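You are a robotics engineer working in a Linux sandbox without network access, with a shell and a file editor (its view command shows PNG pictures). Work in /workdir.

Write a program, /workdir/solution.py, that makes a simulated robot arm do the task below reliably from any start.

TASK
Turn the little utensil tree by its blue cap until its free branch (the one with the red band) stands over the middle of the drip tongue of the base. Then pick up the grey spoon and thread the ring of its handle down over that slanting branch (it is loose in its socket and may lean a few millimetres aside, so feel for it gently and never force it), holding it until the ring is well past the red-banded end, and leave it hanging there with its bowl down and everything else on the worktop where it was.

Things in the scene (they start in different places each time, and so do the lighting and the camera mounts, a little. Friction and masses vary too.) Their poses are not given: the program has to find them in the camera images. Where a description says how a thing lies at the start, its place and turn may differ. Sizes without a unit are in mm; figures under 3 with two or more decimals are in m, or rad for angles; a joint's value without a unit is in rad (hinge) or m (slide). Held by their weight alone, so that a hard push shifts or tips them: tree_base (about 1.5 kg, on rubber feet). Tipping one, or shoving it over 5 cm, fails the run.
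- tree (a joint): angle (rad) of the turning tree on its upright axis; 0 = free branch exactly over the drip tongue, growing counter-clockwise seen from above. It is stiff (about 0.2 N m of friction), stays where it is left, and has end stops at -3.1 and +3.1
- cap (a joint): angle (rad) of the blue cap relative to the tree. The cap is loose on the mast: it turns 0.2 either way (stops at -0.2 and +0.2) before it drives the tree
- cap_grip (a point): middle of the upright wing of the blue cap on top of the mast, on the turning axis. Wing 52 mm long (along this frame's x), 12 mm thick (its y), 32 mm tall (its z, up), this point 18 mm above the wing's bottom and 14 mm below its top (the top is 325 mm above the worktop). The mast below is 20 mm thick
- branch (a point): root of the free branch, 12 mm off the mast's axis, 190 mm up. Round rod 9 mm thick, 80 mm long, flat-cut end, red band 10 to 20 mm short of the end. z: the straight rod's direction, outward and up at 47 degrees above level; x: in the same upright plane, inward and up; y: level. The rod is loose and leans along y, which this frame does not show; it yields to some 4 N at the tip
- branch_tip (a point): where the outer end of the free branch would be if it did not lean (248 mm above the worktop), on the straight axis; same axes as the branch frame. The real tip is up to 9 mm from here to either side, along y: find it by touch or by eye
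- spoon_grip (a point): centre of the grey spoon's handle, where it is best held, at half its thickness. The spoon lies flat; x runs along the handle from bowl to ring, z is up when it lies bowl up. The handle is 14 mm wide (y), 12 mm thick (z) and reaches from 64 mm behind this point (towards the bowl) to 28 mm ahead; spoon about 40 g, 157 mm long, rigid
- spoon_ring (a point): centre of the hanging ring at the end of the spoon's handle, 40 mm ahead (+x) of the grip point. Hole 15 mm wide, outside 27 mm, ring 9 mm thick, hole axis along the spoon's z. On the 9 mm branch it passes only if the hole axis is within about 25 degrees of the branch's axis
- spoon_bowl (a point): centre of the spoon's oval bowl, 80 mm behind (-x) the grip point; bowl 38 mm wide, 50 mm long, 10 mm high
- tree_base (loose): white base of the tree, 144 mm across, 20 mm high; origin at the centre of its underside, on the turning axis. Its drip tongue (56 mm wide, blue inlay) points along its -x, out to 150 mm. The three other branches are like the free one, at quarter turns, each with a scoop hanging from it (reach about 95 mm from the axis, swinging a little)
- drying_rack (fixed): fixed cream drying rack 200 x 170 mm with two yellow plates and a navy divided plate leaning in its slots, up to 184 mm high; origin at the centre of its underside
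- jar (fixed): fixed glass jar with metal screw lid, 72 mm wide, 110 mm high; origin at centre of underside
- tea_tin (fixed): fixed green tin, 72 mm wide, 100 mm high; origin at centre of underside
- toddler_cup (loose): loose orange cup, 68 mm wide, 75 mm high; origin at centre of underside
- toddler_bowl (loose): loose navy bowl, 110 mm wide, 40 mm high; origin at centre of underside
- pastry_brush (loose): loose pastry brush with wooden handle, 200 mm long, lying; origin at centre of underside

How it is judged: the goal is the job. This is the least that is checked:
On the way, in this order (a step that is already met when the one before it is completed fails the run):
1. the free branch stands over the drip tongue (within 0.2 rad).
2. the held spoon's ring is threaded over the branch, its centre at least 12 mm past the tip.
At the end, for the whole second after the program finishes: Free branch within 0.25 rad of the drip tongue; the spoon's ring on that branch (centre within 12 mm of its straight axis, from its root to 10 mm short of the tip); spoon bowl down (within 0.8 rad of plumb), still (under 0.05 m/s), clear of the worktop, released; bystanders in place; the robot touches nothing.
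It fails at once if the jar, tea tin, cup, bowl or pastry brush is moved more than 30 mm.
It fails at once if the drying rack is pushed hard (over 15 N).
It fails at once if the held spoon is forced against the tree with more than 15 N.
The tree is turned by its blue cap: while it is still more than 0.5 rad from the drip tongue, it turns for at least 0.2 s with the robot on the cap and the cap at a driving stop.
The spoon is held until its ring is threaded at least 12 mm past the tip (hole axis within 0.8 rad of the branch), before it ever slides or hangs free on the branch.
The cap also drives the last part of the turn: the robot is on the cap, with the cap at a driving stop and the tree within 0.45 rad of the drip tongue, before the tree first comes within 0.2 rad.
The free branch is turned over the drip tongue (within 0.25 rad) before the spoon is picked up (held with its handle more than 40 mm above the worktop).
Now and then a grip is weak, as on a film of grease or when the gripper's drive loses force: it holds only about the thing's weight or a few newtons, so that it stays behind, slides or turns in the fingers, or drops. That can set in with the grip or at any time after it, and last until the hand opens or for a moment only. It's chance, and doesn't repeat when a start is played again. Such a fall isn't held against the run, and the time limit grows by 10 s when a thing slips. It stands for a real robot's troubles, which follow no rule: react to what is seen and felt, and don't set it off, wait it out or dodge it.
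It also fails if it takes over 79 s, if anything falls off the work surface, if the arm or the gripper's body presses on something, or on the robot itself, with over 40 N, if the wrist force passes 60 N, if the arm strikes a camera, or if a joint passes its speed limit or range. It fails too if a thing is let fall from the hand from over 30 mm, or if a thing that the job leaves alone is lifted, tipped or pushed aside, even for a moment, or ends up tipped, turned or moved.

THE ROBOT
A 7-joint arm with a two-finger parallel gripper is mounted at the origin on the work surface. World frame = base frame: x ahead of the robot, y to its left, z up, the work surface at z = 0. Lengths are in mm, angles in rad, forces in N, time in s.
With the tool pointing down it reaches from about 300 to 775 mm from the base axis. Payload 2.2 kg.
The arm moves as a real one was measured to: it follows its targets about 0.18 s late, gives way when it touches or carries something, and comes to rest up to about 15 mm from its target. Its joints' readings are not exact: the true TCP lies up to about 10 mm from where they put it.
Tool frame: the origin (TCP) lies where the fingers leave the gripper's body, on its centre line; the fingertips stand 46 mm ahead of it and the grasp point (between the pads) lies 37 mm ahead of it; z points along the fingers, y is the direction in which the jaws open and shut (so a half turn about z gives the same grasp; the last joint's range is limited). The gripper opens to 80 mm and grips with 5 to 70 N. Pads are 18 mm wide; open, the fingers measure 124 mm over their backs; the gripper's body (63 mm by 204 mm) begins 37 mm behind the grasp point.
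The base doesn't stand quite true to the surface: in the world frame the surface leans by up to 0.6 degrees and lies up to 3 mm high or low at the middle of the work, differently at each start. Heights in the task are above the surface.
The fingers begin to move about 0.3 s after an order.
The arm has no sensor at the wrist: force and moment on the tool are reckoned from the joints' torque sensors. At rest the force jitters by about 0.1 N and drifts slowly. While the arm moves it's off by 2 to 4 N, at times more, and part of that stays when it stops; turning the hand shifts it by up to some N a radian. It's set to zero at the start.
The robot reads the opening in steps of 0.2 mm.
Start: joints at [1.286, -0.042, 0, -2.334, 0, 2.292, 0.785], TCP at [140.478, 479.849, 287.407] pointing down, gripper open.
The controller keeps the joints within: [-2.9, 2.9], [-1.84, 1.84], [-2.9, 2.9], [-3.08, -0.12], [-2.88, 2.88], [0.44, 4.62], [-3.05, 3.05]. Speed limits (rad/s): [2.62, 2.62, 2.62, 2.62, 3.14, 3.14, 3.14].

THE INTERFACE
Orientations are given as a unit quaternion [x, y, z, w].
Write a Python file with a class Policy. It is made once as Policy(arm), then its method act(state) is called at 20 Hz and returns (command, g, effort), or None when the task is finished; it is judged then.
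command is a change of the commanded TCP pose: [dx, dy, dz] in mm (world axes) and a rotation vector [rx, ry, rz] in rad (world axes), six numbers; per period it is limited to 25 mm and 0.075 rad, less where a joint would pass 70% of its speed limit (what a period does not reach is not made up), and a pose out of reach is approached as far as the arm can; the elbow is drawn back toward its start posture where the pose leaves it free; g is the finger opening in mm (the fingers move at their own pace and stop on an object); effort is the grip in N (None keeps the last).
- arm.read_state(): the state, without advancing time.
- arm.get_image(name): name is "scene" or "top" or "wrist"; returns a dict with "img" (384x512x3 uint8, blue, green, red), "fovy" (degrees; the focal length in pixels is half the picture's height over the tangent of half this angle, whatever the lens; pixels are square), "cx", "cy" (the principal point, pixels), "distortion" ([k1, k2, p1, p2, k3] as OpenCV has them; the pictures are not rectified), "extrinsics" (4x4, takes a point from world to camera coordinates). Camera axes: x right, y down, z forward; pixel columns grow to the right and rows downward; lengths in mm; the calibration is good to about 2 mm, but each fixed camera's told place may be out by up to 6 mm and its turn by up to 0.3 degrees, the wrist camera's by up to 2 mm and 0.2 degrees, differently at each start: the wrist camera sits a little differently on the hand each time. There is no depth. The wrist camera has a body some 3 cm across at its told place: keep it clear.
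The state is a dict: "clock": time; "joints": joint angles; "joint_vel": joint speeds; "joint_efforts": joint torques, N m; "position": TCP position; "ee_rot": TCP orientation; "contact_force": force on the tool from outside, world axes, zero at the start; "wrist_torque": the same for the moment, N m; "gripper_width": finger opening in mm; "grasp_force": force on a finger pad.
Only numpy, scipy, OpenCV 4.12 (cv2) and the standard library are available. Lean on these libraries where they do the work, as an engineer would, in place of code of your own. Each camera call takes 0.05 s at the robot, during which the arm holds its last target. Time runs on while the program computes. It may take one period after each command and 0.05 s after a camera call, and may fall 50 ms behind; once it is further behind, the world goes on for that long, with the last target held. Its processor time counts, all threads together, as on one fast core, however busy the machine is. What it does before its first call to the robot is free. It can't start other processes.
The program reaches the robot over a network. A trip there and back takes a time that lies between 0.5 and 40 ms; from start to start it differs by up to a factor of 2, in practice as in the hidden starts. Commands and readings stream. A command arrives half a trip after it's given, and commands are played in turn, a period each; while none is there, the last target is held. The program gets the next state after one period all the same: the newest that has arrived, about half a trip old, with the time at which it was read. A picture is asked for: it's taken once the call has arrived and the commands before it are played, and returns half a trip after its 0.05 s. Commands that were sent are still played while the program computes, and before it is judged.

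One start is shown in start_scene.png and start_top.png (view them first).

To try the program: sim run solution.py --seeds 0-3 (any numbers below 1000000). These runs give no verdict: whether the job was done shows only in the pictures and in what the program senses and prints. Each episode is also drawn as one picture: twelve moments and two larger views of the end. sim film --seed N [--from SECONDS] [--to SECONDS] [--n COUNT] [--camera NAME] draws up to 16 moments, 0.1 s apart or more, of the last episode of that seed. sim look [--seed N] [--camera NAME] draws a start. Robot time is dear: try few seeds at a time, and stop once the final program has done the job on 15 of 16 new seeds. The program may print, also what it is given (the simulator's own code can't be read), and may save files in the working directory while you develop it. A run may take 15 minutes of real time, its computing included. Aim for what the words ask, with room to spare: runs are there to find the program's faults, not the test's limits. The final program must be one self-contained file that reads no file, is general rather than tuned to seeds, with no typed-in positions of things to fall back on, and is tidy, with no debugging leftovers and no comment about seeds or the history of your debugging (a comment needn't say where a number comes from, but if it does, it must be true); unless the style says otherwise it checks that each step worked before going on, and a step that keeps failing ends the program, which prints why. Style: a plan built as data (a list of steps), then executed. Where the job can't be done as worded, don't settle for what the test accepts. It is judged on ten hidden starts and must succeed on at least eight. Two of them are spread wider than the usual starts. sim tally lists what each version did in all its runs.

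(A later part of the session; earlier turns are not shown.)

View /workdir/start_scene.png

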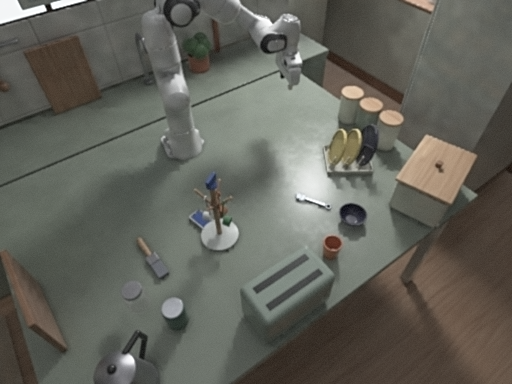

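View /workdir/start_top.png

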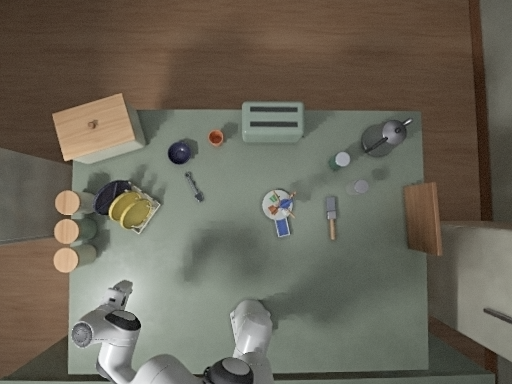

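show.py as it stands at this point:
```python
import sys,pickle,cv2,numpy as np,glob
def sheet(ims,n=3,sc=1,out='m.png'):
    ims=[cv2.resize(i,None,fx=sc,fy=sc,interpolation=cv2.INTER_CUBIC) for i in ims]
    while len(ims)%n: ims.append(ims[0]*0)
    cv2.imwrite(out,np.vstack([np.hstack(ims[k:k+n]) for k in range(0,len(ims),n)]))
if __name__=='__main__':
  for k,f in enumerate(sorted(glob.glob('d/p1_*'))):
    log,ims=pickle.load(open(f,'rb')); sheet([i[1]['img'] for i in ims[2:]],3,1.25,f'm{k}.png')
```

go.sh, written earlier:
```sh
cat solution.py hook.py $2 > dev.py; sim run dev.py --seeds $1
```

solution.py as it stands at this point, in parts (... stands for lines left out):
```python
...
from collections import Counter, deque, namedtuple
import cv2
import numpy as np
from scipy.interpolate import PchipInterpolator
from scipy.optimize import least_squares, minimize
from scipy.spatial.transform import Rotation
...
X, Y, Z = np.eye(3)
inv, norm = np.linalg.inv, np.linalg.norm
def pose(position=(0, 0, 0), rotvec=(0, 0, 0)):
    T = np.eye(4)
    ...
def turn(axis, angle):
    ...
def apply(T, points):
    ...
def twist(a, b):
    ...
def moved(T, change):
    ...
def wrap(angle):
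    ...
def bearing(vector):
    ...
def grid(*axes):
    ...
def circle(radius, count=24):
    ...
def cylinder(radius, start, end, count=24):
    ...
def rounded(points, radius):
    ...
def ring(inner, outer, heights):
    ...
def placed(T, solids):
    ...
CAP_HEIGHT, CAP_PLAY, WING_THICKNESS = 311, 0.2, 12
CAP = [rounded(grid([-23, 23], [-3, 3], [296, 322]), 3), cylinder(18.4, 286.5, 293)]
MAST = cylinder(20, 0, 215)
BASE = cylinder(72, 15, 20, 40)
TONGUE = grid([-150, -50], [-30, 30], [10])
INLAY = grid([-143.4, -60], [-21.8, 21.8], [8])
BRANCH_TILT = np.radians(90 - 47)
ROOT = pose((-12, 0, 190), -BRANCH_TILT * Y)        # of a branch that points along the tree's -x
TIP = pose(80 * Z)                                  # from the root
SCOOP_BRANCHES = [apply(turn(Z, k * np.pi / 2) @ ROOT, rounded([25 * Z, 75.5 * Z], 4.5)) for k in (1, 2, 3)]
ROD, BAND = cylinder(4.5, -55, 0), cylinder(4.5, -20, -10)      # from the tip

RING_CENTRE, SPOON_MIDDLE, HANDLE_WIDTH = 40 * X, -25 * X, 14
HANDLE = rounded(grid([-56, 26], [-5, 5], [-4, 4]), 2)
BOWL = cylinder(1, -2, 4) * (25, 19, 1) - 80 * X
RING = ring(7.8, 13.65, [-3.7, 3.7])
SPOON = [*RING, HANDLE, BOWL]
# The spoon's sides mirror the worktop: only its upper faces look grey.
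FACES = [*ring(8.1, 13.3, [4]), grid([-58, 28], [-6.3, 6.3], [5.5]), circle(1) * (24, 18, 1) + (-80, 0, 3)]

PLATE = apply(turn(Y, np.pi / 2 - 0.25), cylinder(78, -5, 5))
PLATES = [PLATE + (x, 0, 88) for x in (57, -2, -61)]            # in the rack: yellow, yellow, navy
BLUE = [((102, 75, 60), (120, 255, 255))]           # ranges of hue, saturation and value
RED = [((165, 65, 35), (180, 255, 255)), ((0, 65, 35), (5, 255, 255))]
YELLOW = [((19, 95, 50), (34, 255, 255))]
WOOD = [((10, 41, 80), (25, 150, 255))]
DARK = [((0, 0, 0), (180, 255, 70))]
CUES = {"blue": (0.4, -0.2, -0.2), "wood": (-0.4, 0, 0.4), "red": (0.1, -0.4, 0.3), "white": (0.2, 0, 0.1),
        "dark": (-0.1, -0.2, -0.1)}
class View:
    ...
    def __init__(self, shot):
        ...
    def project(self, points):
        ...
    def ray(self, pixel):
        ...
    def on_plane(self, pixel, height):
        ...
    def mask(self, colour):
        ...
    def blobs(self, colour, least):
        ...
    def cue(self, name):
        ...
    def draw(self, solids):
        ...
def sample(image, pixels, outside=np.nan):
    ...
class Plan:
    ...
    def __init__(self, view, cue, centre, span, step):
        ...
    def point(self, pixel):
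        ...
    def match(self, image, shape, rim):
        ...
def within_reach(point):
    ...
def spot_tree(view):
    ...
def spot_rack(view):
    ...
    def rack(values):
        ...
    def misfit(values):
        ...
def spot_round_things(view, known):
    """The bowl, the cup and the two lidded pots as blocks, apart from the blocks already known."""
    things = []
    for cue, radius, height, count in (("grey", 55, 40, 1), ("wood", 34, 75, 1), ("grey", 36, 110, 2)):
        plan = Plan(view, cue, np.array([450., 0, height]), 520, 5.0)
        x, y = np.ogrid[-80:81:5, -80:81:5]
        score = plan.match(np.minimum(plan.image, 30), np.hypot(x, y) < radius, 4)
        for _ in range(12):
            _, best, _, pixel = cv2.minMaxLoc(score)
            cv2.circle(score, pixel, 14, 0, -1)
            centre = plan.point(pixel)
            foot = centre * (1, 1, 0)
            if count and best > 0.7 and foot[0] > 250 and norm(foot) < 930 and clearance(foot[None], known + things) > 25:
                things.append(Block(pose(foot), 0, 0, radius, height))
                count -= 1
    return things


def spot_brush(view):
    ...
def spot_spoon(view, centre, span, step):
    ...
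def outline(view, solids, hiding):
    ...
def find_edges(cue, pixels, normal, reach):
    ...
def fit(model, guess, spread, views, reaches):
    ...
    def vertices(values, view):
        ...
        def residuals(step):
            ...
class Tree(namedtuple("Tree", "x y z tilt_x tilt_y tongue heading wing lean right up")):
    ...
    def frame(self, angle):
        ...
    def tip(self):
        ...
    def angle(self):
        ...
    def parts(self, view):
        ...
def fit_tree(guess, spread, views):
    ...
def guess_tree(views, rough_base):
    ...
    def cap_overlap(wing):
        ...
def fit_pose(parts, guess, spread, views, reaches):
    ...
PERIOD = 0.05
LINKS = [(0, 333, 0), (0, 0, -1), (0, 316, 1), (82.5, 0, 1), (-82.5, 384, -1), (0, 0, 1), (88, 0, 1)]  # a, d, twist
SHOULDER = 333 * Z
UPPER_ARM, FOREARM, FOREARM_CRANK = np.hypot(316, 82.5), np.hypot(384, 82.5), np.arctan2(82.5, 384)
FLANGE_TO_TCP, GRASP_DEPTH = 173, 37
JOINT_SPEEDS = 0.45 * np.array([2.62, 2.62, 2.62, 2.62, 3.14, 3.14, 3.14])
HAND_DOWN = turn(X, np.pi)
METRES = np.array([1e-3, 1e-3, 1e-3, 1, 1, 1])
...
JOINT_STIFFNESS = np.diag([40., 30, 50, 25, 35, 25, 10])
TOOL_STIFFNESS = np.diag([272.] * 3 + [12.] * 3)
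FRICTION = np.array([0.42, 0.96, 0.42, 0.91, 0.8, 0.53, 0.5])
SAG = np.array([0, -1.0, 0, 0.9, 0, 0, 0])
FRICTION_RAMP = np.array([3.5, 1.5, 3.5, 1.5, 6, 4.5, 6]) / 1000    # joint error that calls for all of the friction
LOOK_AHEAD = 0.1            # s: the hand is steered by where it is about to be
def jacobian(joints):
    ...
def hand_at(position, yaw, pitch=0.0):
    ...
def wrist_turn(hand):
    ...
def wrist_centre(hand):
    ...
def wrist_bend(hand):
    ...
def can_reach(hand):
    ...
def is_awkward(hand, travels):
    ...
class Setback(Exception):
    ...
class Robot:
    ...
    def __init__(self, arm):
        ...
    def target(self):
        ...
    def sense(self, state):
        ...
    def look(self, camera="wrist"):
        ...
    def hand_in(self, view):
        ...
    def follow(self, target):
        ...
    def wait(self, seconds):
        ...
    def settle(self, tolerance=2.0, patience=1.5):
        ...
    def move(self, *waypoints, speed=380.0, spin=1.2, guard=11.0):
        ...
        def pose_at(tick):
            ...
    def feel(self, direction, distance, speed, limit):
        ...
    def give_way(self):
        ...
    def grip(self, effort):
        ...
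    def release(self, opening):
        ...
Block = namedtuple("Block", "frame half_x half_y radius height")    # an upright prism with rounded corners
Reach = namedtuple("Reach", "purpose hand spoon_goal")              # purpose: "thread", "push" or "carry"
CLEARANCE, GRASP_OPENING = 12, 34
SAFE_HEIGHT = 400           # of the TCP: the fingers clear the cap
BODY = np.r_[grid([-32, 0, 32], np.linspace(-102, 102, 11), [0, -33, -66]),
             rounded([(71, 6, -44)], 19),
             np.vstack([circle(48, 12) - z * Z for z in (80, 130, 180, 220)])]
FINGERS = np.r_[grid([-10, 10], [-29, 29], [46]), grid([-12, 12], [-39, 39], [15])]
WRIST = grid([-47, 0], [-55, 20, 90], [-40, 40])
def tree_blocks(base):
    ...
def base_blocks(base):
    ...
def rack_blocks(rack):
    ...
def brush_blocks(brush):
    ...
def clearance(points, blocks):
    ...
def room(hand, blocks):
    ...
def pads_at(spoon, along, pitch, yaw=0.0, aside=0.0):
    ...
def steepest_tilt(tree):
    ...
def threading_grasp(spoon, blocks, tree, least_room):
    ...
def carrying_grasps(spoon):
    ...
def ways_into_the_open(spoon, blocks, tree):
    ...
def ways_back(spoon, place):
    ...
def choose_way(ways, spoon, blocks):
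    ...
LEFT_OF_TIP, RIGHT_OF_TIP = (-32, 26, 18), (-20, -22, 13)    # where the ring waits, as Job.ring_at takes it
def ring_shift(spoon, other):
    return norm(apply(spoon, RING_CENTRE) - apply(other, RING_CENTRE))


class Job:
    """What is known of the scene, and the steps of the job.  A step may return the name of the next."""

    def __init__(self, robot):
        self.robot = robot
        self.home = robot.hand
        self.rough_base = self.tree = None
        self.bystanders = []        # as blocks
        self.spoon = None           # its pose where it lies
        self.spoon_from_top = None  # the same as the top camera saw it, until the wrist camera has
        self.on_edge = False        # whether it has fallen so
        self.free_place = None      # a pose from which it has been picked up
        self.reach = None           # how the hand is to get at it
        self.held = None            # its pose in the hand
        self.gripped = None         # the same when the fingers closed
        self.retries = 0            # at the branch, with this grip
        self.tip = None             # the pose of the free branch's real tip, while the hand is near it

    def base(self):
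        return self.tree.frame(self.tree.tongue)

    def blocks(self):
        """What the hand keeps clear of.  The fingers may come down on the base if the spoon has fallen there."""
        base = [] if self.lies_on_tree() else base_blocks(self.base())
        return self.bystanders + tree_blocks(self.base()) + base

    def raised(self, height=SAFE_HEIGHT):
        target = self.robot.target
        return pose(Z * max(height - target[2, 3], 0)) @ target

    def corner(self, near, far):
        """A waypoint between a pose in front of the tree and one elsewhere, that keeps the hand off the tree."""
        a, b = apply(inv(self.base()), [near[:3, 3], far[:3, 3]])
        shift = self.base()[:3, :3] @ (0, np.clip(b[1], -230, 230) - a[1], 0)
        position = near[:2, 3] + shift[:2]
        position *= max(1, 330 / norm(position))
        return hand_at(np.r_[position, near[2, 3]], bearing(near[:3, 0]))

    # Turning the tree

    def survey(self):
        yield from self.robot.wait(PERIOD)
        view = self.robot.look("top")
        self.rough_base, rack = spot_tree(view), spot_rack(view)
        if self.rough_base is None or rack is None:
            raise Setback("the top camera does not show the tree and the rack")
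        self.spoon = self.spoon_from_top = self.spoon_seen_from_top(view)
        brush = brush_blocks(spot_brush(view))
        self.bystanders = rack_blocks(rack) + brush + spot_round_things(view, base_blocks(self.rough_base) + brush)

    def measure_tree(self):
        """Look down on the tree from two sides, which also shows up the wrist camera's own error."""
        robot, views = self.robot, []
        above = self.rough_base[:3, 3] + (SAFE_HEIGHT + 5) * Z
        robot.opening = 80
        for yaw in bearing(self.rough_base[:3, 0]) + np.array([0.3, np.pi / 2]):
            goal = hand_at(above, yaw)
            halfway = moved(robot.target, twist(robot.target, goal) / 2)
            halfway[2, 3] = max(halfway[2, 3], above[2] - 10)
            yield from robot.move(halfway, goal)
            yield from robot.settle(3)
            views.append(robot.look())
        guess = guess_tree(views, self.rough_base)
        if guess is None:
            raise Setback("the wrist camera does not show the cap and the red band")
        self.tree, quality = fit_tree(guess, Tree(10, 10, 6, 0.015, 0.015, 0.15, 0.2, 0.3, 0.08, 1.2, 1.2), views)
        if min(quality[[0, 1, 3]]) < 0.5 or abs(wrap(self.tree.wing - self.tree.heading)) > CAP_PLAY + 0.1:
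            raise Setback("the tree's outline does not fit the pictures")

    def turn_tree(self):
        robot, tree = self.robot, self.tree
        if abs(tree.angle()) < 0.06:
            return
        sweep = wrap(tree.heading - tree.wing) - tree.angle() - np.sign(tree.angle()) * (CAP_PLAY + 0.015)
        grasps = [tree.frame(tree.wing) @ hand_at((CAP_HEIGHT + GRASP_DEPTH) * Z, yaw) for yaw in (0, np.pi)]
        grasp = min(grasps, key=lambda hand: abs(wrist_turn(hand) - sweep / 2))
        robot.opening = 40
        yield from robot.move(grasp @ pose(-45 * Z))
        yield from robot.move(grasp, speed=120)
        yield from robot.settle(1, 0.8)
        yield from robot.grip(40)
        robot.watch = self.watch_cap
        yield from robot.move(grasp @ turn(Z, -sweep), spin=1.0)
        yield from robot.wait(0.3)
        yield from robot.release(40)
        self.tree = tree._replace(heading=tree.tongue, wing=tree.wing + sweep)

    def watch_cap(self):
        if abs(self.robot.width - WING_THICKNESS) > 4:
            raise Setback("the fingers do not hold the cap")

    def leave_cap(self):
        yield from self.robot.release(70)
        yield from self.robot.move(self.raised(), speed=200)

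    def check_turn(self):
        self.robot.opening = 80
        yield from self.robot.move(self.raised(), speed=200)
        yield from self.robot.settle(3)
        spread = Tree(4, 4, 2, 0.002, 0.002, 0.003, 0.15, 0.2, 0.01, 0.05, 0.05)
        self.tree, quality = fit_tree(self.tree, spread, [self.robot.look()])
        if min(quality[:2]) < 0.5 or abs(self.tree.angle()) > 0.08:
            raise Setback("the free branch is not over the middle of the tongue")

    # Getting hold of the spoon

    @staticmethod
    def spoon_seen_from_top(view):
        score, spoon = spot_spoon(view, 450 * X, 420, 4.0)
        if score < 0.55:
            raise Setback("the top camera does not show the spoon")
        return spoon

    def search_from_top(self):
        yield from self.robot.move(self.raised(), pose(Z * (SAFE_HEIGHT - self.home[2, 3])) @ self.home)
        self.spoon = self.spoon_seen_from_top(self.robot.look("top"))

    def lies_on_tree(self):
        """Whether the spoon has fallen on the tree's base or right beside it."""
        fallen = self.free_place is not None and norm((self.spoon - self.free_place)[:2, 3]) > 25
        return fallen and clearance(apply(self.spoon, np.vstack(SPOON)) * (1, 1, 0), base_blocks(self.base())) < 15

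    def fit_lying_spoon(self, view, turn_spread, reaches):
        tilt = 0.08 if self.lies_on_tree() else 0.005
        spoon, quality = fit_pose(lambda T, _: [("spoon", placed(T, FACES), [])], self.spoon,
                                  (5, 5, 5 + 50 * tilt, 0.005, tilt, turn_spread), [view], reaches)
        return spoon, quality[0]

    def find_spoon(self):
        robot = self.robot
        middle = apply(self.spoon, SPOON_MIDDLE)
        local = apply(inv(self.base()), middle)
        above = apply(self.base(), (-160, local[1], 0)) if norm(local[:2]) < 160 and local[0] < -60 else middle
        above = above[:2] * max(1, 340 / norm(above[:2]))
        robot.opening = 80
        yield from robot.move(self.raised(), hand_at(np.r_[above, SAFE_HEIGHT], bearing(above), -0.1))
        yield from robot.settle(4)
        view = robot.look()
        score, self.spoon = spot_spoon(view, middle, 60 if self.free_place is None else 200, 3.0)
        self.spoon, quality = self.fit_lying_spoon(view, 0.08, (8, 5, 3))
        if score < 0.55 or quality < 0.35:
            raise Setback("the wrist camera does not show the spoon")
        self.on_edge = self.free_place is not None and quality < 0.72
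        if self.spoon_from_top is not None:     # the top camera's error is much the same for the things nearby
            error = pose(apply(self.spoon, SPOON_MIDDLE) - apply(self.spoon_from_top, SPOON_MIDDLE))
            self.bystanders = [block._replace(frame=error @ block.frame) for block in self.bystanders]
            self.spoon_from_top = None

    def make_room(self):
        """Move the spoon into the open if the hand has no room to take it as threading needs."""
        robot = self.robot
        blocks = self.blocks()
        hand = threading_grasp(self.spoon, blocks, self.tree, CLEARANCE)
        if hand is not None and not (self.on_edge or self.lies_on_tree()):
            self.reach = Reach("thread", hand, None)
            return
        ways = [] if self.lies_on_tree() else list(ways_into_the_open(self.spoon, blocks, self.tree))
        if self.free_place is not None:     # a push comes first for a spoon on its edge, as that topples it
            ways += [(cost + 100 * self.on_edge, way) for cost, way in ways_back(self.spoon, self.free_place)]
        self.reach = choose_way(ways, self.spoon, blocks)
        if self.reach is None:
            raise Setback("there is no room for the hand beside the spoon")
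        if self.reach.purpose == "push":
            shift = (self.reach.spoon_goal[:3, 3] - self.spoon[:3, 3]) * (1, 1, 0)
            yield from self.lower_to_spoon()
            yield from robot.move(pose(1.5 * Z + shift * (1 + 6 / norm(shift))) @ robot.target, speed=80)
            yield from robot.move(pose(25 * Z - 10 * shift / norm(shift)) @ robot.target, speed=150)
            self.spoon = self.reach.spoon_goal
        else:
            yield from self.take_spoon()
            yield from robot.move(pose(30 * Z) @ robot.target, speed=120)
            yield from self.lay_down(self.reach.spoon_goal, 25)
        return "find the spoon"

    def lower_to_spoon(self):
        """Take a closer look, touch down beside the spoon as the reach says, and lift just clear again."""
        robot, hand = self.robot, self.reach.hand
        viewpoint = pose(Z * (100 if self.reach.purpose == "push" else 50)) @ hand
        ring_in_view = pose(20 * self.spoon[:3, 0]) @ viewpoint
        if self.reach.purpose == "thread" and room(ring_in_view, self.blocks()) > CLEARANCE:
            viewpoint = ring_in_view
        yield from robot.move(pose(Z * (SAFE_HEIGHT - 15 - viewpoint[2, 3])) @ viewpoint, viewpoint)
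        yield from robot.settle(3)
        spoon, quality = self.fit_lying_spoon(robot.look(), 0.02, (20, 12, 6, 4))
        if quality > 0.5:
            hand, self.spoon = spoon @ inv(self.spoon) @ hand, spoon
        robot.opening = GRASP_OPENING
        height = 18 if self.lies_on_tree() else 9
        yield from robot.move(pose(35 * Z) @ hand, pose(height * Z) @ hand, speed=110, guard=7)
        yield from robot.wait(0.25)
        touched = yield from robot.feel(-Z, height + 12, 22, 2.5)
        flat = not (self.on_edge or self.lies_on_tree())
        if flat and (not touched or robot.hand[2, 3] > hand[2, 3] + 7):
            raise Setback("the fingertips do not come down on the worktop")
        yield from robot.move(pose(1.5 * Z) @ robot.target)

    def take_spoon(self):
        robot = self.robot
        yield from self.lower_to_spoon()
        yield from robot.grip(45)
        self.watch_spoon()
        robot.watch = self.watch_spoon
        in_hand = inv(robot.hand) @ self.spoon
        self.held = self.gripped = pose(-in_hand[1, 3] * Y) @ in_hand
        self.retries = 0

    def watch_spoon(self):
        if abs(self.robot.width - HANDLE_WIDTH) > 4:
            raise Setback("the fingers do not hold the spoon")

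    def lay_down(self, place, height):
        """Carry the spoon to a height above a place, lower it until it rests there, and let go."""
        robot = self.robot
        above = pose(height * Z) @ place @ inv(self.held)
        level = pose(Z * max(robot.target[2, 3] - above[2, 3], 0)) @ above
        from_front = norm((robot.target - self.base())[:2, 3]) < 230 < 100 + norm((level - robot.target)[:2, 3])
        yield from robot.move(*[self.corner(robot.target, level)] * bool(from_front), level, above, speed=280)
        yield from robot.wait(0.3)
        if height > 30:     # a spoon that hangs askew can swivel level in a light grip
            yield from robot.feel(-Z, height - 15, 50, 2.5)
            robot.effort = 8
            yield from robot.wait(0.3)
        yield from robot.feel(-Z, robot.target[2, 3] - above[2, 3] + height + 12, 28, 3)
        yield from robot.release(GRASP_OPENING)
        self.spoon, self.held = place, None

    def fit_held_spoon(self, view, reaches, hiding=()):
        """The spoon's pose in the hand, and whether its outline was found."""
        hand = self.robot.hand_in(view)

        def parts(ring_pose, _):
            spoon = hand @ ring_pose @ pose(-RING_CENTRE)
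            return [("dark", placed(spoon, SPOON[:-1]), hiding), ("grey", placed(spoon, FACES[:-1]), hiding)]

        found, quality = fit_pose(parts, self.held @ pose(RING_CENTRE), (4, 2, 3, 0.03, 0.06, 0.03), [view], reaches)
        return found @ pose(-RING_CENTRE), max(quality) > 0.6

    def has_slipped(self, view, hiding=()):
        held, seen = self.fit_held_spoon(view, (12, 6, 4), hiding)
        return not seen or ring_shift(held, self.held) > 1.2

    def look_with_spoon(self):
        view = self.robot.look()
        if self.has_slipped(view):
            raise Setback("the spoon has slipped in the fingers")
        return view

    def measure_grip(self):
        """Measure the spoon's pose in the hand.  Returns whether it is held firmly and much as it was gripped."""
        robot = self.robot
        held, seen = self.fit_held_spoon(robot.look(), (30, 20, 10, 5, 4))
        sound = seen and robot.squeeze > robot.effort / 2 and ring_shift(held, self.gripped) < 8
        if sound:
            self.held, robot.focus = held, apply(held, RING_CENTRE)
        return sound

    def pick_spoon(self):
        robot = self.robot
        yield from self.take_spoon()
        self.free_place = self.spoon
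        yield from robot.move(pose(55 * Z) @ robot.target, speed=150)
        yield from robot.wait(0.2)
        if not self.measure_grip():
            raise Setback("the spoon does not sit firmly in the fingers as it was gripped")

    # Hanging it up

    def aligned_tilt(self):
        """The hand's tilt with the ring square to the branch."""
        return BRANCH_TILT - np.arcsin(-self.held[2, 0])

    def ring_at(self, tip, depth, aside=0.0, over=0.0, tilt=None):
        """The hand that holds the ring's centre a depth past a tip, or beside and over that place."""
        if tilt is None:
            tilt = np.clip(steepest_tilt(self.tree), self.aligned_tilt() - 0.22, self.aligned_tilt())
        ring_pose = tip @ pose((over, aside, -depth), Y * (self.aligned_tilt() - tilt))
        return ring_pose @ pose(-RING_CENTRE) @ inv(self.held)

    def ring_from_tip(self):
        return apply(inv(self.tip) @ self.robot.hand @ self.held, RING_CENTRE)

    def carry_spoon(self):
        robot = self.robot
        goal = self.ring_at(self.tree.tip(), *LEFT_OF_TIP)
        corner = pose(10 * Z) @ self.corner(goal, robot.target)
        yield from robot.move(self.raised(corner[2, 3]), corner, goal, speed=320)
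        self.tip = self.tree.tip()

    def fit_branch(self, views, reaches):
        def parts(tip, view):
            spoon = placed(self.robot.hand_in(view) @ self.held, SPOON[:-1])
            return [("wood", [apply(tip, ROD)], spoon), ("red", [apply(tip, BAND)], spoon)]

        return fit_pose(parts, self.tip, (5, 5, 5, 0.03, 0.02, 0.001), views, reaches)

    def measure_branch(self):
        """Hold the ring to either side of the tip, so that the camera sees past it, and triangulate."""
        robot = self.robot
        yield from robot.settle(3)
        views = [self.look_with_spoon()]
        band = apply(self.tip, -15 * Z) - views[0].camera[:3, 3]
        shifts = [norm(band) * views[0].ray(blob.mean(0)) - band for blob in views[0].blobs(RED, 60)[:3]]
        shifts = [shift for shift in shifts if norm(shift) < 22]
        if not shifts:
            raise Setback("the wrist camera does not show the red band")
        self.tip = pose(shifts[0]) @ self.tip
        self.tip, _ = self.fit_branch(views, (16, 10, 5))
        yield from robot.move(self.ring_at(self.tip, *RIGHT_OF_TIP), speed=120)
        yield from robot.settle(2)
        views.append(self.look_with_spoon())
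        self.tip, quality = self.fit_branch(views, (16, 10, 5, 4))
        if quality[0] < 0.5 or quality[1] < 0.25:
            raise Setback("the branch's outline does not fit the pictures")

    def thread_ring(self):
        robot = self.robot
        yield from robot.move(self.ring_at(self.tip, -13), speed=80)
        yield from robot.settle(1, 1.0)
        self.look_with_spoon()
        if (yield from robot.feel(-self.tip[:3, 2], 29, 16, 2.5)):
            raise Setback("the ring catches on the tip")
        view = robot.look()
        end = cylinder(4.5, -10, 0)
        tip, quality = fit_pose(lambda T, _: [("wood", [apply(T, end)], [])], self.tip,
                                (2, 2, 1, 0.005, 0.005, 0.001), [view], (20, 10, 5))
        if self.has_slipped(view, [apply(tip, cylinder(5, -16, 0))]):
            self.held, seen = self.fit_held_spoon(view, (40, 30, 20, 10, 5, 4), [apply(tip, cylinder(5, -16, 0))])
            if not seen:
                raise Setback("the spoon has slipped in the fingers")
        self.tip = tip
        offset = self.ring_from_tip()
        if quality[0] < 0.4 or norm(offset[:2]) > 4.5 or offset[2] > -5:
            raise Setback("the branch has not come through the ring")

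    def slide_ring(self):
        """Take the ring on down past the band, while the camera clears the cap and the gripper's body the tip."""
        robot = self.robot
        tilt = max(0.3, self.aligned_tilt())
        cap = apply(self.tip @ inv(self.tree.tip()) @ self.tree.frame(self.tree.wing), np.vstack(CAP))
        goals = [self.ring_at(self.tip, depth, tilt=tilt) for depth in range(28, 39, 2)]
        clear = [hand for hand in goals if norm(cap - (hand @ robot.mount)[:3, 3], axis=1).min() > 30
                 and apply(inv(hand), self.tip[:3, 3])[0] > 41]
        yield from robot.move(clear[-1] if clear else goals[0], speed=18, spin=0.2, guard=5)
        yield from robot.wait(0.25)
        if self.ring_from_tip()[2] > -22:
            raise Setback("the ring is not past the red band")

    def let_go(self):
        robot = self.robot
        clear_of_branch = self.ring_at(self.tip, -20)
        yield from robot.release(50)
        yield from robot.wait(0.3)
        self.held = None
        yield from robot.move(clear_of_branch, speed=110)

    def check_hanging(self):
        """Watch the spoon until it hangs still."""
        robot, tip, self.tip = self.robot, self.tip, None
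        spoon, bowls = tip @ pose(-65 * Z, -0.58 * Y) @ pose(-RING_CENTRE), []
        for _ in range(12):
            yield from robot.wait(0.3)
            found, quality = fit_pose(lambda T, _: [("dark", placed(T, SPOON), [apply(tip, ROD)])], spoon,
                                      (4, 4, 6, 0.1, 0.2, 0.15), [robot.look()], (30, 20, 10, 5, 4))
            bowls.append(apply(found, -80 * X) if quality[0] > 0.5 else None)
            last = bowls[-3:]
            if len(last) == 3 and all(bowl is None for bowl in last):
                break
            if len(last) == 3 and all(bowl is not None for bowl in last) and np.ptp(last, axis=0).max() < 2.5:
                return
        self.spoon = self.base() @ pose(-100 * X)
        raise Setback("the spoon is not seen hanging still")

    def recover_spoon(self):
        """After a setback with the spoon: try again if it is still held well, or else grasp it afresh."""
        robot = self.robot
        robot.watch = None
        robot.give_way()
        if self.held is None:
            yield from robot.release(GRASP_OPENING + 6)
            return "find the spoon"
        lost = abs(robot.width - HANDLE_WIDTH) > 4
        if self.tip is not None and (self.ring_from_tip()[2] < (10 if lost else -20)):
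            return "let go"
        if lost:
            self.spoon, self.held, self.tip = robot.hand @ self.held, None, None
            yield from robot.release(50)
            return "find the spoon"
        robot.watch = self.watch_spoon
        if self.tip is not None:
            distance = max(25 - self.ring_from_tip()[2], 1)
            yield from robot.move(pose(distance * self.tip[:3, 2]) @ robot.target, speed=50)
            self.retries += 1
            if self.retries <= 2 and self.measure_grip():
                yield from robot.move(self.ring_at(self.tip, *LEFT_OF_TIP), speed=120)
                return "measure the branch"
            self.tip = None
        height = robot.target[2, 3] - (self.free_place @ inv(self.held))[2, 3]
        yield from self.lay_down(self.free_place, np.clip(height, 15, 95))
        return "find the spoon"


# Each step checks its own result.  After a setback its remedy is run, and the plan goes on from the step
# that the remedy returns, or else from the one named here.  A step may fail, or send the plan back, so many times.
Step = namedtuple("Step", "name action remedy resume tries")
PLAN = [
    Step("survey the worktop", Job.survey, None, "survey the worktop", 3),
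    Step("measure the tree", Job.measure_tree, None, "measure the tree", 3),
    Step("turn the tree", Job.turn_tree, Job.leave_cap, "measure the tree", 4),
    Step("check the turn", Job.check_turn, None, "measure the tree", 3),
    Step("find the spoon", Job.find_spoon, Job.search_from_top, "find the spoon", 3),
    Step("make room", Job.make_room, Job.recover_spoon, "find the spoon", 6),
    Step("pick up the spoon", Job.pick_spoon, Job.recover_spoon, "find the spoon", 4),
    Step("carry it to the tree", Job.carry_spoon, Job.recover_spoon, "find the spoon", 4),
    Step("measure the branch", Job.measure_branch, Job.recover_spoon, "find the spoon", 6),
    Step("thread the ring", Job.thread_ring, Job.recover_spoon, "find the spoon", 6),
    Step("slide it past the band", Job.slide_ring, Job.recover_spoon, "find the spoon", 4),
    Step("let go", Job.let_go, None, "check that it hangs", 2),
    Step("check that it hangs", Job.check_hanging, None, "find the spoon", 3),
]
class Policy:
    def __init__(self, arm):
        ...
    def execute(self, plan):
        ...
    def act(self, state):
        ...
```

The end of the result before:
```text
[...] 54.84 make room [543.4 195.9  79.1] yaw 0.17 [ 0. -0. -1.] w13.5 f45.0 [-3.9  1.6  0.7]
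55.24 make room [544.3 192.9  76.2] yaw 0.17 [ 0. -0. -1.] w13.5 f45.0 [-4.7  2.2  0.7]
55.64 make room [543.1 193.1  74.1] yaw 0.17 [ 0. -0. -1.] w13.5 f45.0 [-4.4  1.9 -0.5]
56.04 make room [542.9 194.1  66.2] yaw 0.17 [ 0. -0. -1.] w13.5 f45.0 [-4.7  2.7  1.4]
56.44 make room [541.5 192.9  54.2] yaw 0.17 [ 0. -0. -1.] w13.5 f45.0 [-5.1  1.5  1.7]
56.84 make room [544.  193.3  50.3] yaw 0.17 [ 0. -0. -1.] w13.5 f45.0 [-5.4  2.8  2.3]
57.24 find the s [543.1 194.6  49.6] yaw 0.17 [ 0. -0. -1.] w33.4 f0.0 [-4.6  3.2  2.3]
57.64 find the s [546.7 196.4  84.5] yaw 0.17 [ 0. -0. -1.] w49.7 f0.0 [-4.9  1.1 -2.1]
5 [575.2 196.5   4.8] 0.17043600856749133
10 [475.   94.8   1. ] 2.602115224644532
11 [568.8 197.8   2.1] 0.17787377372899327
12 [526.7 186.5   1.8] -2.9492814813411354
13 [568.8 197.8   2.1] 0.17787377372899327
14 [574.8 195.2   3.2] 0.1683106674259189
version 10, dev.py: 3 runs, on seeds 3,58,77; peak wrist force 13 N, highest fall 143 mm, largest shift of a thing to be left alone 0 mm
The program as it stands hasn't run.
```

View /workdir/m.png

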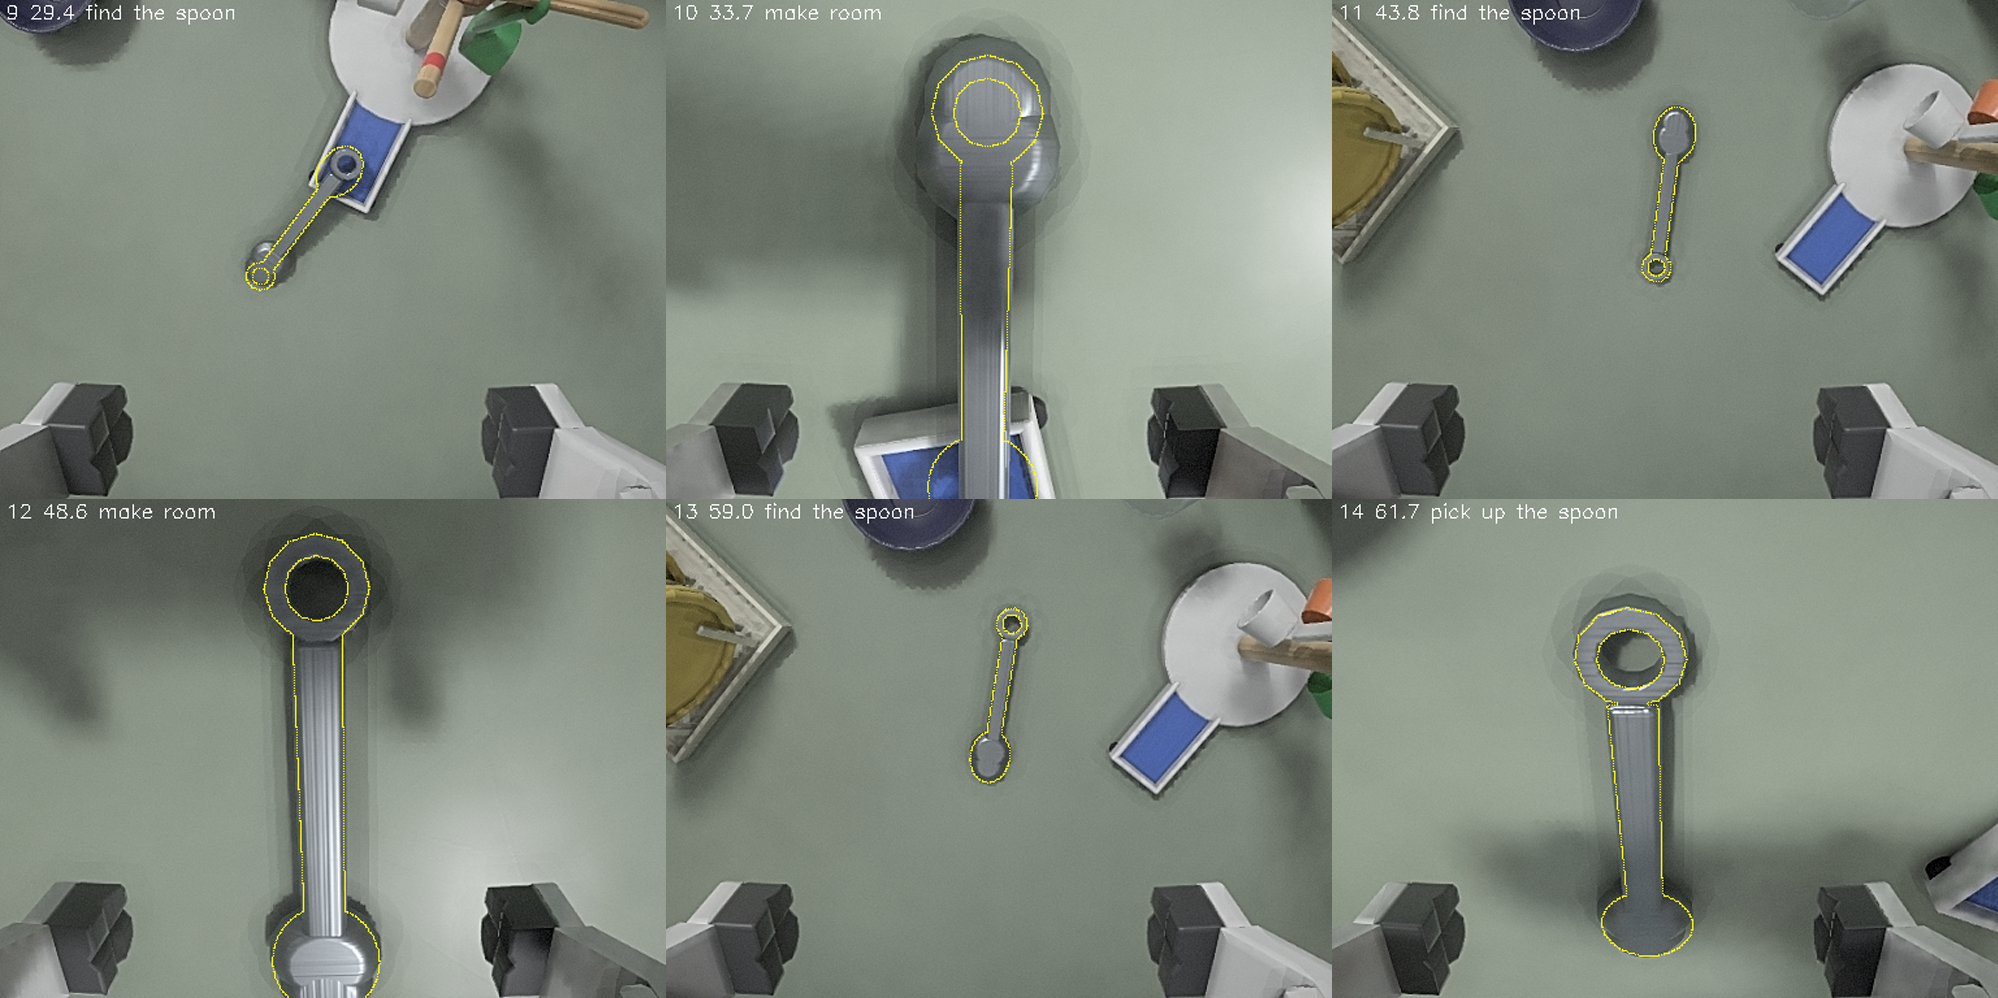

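```bash
cd /workdir && cat > a27.py <<'E'
from solution import *; import pickle,glob; from show import sheet
out=[]
for f in sorted(glob.glob('d/run_*')):
    V=pickle.load(open(f,'rb'))['views']
    for n,x in enumerate(V):
        if x['step']=='find the spoon' and x['cam']=='wrist' and any(y['step']=='pick up the spoon' for y in V[:n]):
            v=View(x['shot']); sc,sp=spot_spoon(v,apply(x['spoon'],SPOON_MIDDLE),200,3.); r=[]; im=v.bgr.copy()
            for a,col in ((0,(0,255,255)),(np.pi,(0,0,255))):
                T=sp@pose(SPOON_MIDDLE,a*Z)@pose(-SPOON_MIDDLE)
                T,q=fit_pose(lambda T,_:[("spoon",placed(T,FACES),[])],T,(5,5,9,.005,.08,.08),[v],(8,5,3)); r.append(q[0])
                cv2.circle(im,tuple(map(int,v.project(apply(T,RING_CENTRE))[0])),2,col,-1)
            print(f,n,round(sc,2),np.round(r,2)); c=v.project(apply(sp,SPOON_MIDDLE))[0]
            out.append(cv2.resize(cv2.getRectSubPix(im,(190,190),tuple(map(float,c))),None,fx=1.6,fy=1.6))
sheet(out,6)
E
python3 a27.py
```

View /workdir/m.png

```text
d/run_524_-126.pkl 8 0.62 [0.66 0.58]
d/run_524_-126.pkl 9 0.65 [0.68 0.56]
d/run_524_-126.pkl 11 0.81 [1.   0.58]
d/run_538_-204.pkl 8 0.88 [1.   0.59]
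d/run_566_-17.pkl 7 0.86 [1.   0.59]
d/run_566_-17.pkl 9 0.88 [1.   0.59]
d/run_608_-54.pkl 9 0.67 [0.53 0.61]
d/run_608_-54.pkl 11 0.92 [1.  0.6]
d/run_613_-160.pkl 11 0.9 [1.   0.63]
d/run_641_-170.pkl 7 0.86 [0.99 0.59]
d/run_656_5.pkl 9 0.7 [0.65 0.85]
d/run_656_5.pkl 11 0.88 [0.98 0.66]
d/run_656_5.pkl 13 0.87 [0.97 0.64]
d/run_663_-267.pkl 9 0.79 [0.84 0.53]
d/run_663_-267.pkl 11 0.93 [1.   0.62]
```

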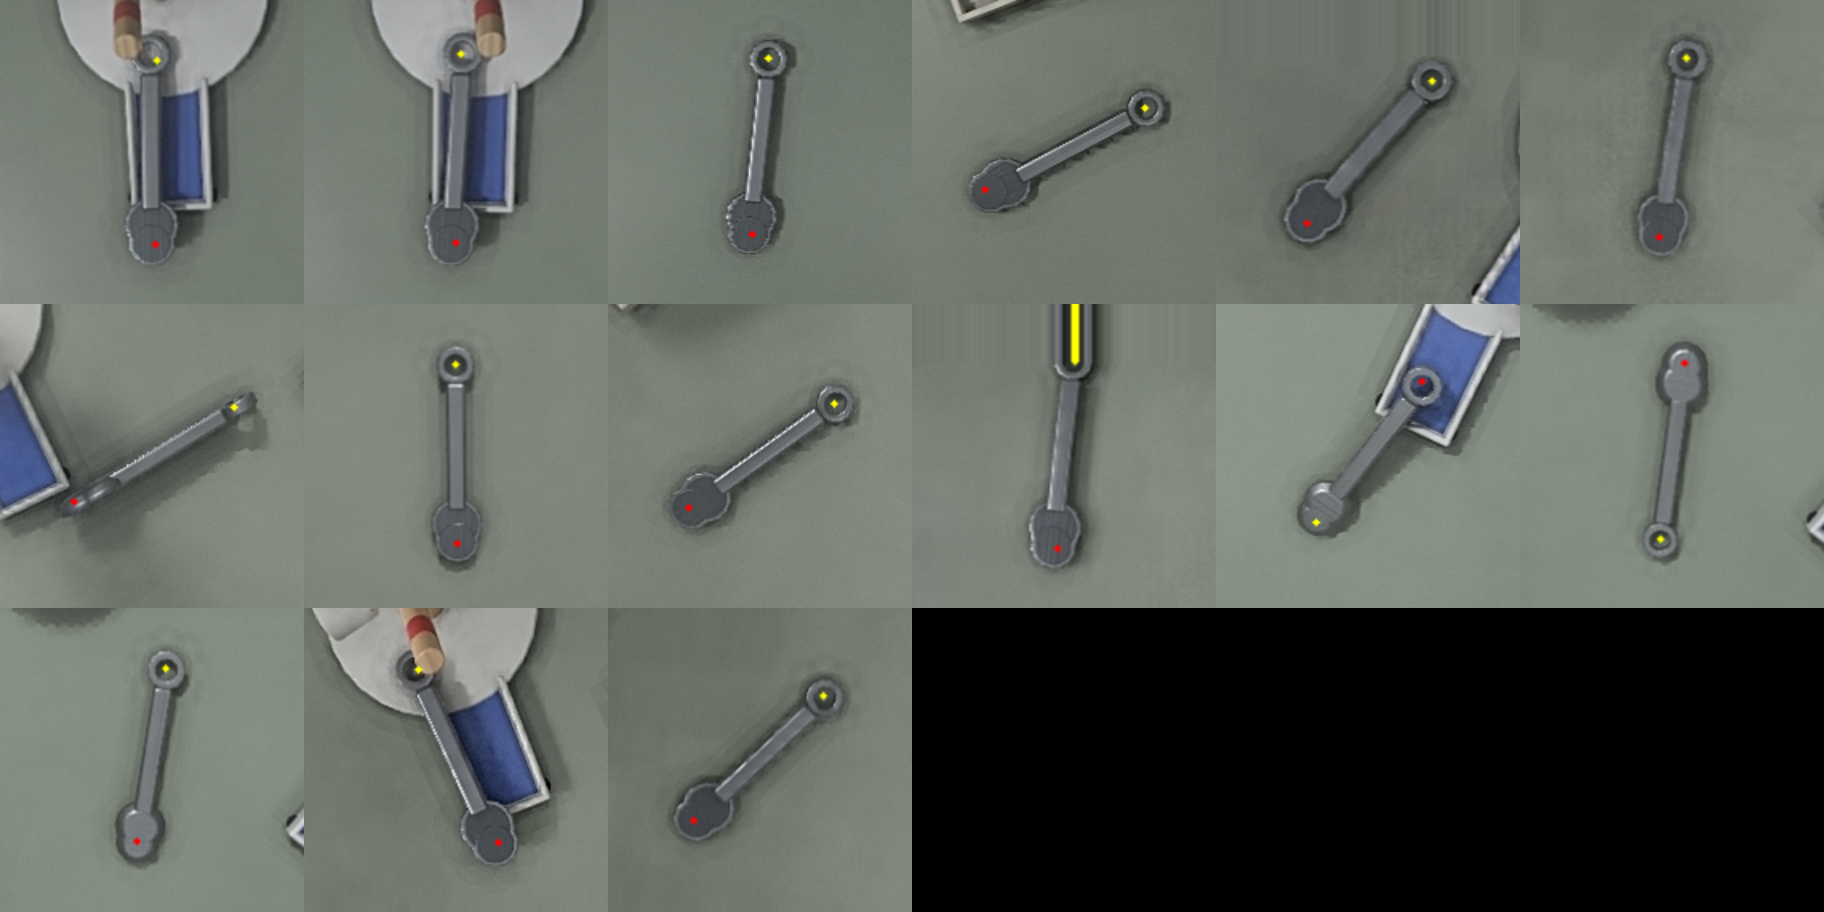

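```bash
cd /workdir && python3 - <<'E'
s=open('solution.py').read()
def rep(a,b,n=1):
    global s
    assert s.count(a)==n,a
    s=s.replace(a,b)
rep('''    def fit_lying_spoon(self, view, turn_spread, reaches):''','''    def fit_lying_spoon(self, guess, view, turn_spread, reaches):''')
rep('''placed(T, FACES), [])], self.spoon,
''','''placed(T, FACES), [])], guess,
''')
rep('''        self.spoon, quality = self.fit_lying_spoon(view, 0.08, (8, 5, 3))
''','''        (self.spoon, quality), (reversed_spoon, reversed_quality) = [
            self.fit_lying_spoon(guess, view, 0.08, (8, 5, 3)) for guess in (self.spoon, self.spoon @ END_FOR_END)]
        if reversed_quality > quality + 0.12:
            self.spoon, quality = reversed_spoon, reversed_quality
''')
rep('self.fit_lying_spoon(robot.look(), 0.02','self.fit_lying_spoon(self.spoon, robot.look(), 0.02')
rep('''HANDLE = rounded''','''END_FOR_END = pose(2 * SPOON_MIDDLE, np.pi * Z)
HANDLE = rounded''')
rep('''            if count and best > 0.7 and foot[0] > 250 and norm(foot) < 930 and clearance(foot[None], known + things) > 25:
''','''            nearby = foot[0] > 250 and norm(foot) < 930
            if count and best > 0.7 and nearby and clearance(foot[None], known + things) > 25:
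''')
open('solution.py','w').write(s)
E
cat > weak.py <<'E'

_P2=Policy
class Policy(_P2):
    t0=t1=None; over=False; n=0
    def act(s,st):
        r=_P2.act(s,st)
        if r is None: return r
        if s.t0 is None and s.robot.watch==s.job.watch_cap: s.t0=st['clock']+.9; print('WEAK cap')
        if s.t0 is not None and not s.over and st['clock']>s.t0:
            if r[1]>0: s.over=True
            else: return r[0],r[1],5
        if s.t1 is None and CUR[0]=='carry it to the tree': s.t1=st['clock']+.3; print('SLIP')
        if s.t1 is not None and st['clock']>s.t1 and s.n<1: s.n+=1; return r[0],14.1,r[2]
        return r
E
sh go.sh 15,48 weak.py 2>&1
```

```text
seed 15: ran (43.6 s, 0.79 s of it while the program computed)
  peaks (forces smoothed over 0.04 s; joint_speed as a share of its limit): {'wrist_N': 7.33, 'joint_speed': 0.47}
  printed:
    0.1 survey the worktop [ 1.29 -0.04  0.   -2.33 -0.    2.29  0.79] w80.6 f0
    0.1 measure the tree [ 1.29 -0.04  0.   -2.33 -0.    2.29  0.79] w80.6 f0
        fit measure the tree [1, 2] [ 582.75 -210.44  310.25   -0.01   -0.01   -0.45    1.38    1.25    0.05   -1.81   -0.21] [0.96 0.89 0.82 1.   0.81] 0.09s
        angle 1.834 cap -0.131
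    6.1 turn the tree [-0.16  0.18 -0.18 -1.74  0.04  1.91 -0.64] w79.9 f0
    WEAK cap
    10.4 s, turn the tree: the fingers do not hold the cap
    12.0 measure the tree [-0.27  0.19 -0.08 -1.74  0.02  1.94  0.06] w70.1 f0
        fit measure the tree [3, 4] [ 583.87 -210.87  310.15   -0.01   -0.01   -0.49    0.69    0.49    0.05   -1.86    0.04] [1.   0.86 0.71 0.98 0.78] 0.08s
        angle 1.182 cap -0.200
    15.1 turn the tree [-0.34  0.18  0.01 -1.74  0.    1.92 -0.61] w79.9 f0
    20.8 check the turn [-0.27  0.23 -0.08 -1.82  0.01  2.05  1.13] w36.4 f0
        fit check the turn [5] [ 583.68 -210.9   310.06   -0.01   -0.01   -0.49   -0.49   -0.69    0.04   -1.86    0.04] [0.87 0.86 0.72 1.   0.82] 0.04s
        angle 0.001 cap -0.202
    21.9 find the spoon [-0.29  0.2  -0.06 -1.73  0.01  1.94  1.14] w79.9 f0
        fit find the spoon [6] [-0.85  2.11 -2.23  0.   -0.    0.06] [1.] 0.01s
        fit find the spoon [6] [ 1.49  0.84 -1.3  -0.   -0.    0.06] [0.6] 0.01s
    23.8 make room [-0.01  0.02  0.18 -1.98 -0.01  2.09  0.79] w79.9 f0
        reach thread
    23.8 pick up the spoon [-0.01  0.02  0.18 -1.98 -0.01  2.09  0.79] w79.9 f0
        fit pick up the spoon [7] [-3.85  2.81 -0.72 -0.   -0.    0.  ] [0.94] 0.03s
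        fit pick up the spoon [8] [0.91 1.95 1.99 0.01 0.   0.01] [0.91 0.85] 0.03s
        ring in hand [62.11 -2.04 20.44] pitch 0.38
    30.1 carry it to the tree [ 0.14  0.67  0.02 -1.74 -0.03  2.03  0.77] w13.5 f45
    SLIP
    32.7 measure the branch [-0.06 -0.14 -0.24 -2.59 -0.24  2.81  1.19] w13.5 f45
        fit measure the branch [9] [ 0.06 -0.07  0.23 -0.    0.   -0.  ] [0.9  0.48] 0.02s
        fit measure the branch [9] [-2.68 -1.01  2.47  0.01 -0.    0.  ] [0.85 0.59] 0.02s
        fit measure the branch [10] [ 0.08 -0.08  0.31 -0.01  0.   -0.  ] [0.86 0.53] 0.02s
        fit measure the branch [9, 10] [ 0.24  0.12  0.54 -0.    0.01 -0.  ] [0.77 0.58] 0.02s
    33.9 thread the ring [-0.14 -0.12 -0.23 -2.63 -0.12  2.88  1.  ] w13.5 f45
        fit thread the ring [11] [ 0.05 -0.09  0.23 -0.   -0.   -0.01] [0.91 0.5 ] 0.03s
        fit thread the ring [12] [ 0.17 -0.02  1.57  0.   -0.   -0.  ] [0.75] 0.01s
        fit thread the ring [12] [ 0.1  -0.09  0.19 -0.01  0.   -0.01] [0.85 0.51] 0.02s
        ring from tip [ -0.62   0.14 -17.23] cam r 71
    37.5 slide it past the band [-0.26  0.01 -0.07 -2.58 -0.12  2.96  1.05] w13.5 f45
        ring from tip [ -0.36   0.03 -38.22] cam r 56
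    39.4 let go [-0.27  0.09 -0.05 -2.54 -0.11  2.99  1.04] w13.5 f45
    41.2 check that it hangs [-0.27 -0.09 -0.04 -2.63 -0.11  2.9   1.04] w49.9 f0
        fit check that it hangs [13] [ 1.01 -3.48  1.12 -0.01  0.    0.03] [0.76] 0.02s
        fit check that it hangs [14] [ 0.28 -3.54  1.03 -0.03 -0.    0.03] [0.78] 0.02s
        fit check that it hangs [15] [ 0.19 -3.49  0.94 -0.02 -0.    0.03] [0.8] 0.02s
    The spoon hangs on the free branch.
    d/run_581_-198.pkl
seed 48: ran (45.42 s, 0.82 s of it while the program computed)
  peaks (forces smoothed over 0.04 s; joint_speed as a share of its limit): {'wrist_N': 8.71, 'joint_speed': 0.5}
  printed:
    0.1 survey the worktop [ 1.29 -0.04  0.   -2.33  0.    2.29  0.79] w80.6 f0
    0.1 measure the tree [ 1.29 -0.04  0.   -2.33 -0.    2.29  0.79] w80.6 f0
        fit measure the tree [1, 2] [ 622.5  -199.05  311.2    -0.02   -0.01    0.03    1.97    2.1     0.02   -1.01    1.39] [0.98 0.87 0.76 0.99 0.82] 0.07s
        angle 1.940 cap 0.132
    6.6 turn the tree [-0.22  0.32 -0.1  -1.54  0.04  1.85 -1.14] w79.9 f0
    WEAK cap
    11.1 s, turn the tree: the fingers do not hold the cap
    12.7 measure the tree [-0.24  0.3  -0.08 -1.59  0.02  1.9  -0.75] w70.1 f0
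        fit measure the tree [3, 4] [ 622.62 -199.16  310.92   -0.02   -0.01    0.03    1.56    1.36    0.02   -1.11    1.42] [0.98 0.86 0.84 1.   0.89] 0.08s
        angle 1.530 cap -0.200
    15.9 turn the tree [-0.33  0.31  0.03 -1.55 -0.01  1.86 -1.12] w79.9 f0
    21.9 check the turn [-0.21  0.33 -0.11 -1.68  0.02  2.02  0.64] w32.5 f0
        fit check the turn [5] [ 623.18 -199.16  310.97   -0.02   -0.01    0.03    0.03   -0.17    0.02   -1.11    1.42] [0.87 0.86 0.84 1.   0.81] 0.04s
        angle -0.002 cap -0.203
    22.7 find the spoon [-0.22  0.3  -0.09 -1.59  0.01  1.9   0.65] w79.9 f0
        fit find the spoon [6] [ 0.25  0.69 -3.26 -0.   -0.   -0.02] [1.] 0.01s
        fit find the spoon [6] [ 0.92 -1.79 -2.28  0.   -0.   -0.02] [0.62] 0.01s
    24.9 make room [ 0.18 -0.36  0.24 -2.38  0.1   2.12  0.7 ] w79.9 f0
        reach thread
    24.9 pick up the spoon [ 0.18 -0.36  0.24 -2.38  0.1   2.12  0.7 ] w79.9 f0
        fit pick up the spoon [7] [-4.48 -4.05 -4.06  0.   -0.    0.01] [0.9] 0.02s
        fit pick up the spoon [8] [-0.09  1.49  1.67  0.02 -0.    0.01] [0.91 0.82] 0.03s
        ring in hand [61.98 -1.49 24.41] pitch 0.36
    31.6 carry it to the tree [ 0.19  0.33  0.19 -2.41  0.44  2.52  1.48] w13.5 f45
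    SLIP
    34.3 measure the branch [-0.03 -0.08 -0.32 -2.52  0.32  2.78  0.12] w13.5 f45
        fit measure the branch [9] [-0.21  0.15 -0.46 -0.    0.01  0.  ] [0.89 0.62] 0.02s
        fit measure the branch [9] [-2.41 -1.19  2.58 -0.    0.   -0.  ] [0.73 0.66] 0.02s
        fit measure the branch [10] [-0.    0.14 -0.03 -0.01  0.   -0.  ] [0.91 0.59] 0.03s
        fit measure the branch [9, 10] [-0.32 -0.09 -0.48  0.   -0.    0.  ] [0.6  0.61] 0.03s
    35.8 thread the ring [-0.17  0.02 -0.24 -2.42  0.45  2.77 -0.04] w13.5 f45
        fit thread the ring [11] [-0.14  0.13 -0.37 -0.    0.   -0.  ] [0.89 0.6 ] 0.02s
        fit thread the ring [12] [ 0.46  0.36  1.03 -0.   -0.    0.  ] [0.68] 0.01s
        fit thread the ring [12] [-0.07  0.12 -0.26 -0.01 -0.   -0.  ] [0.9  0.51] 0.02s
        ring from tip [ -0.87  -0.21 -16.48] cam r 71
    39.3 slide it past the band [-0.32  0.11 -0.02 -2.42  0.51  2.87 -0.06] w13.5 f45
        ring from tip [  0.2   -0.18 -37.91] cam r 55
    41.2 let go [-0.38  0.18  0.05 -2.37  0.51  2.9  -0.05] w13.5 f45
    43.1 check that it hangs [-0.44  0.01  0.07 -2.47  0.47  2.83 -0.03] w49.9 f0
        fit check that it hangs [13] [-1.78 -1.66  0.05  0.01  0.02  0.02] [0.78] 0.03s
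        fit check that it hangs [14] [-0.27 -1.94  1.34 -0.02  0.01  0.02] [0.71] 0.02s
        fit check that it hangs [15] [ 0.05 -1.96  1.51 -0.01  0.01  0.02] [0.71] 0.02s
    The spoon hangs on the free branch.
    d/run_626_-194.pkl
seed 15 drawn, picture: /workdir/pics/film_28_15.png
seed 48 drawn, picture: /workdir/pics/film_28_48.png
2 run
```

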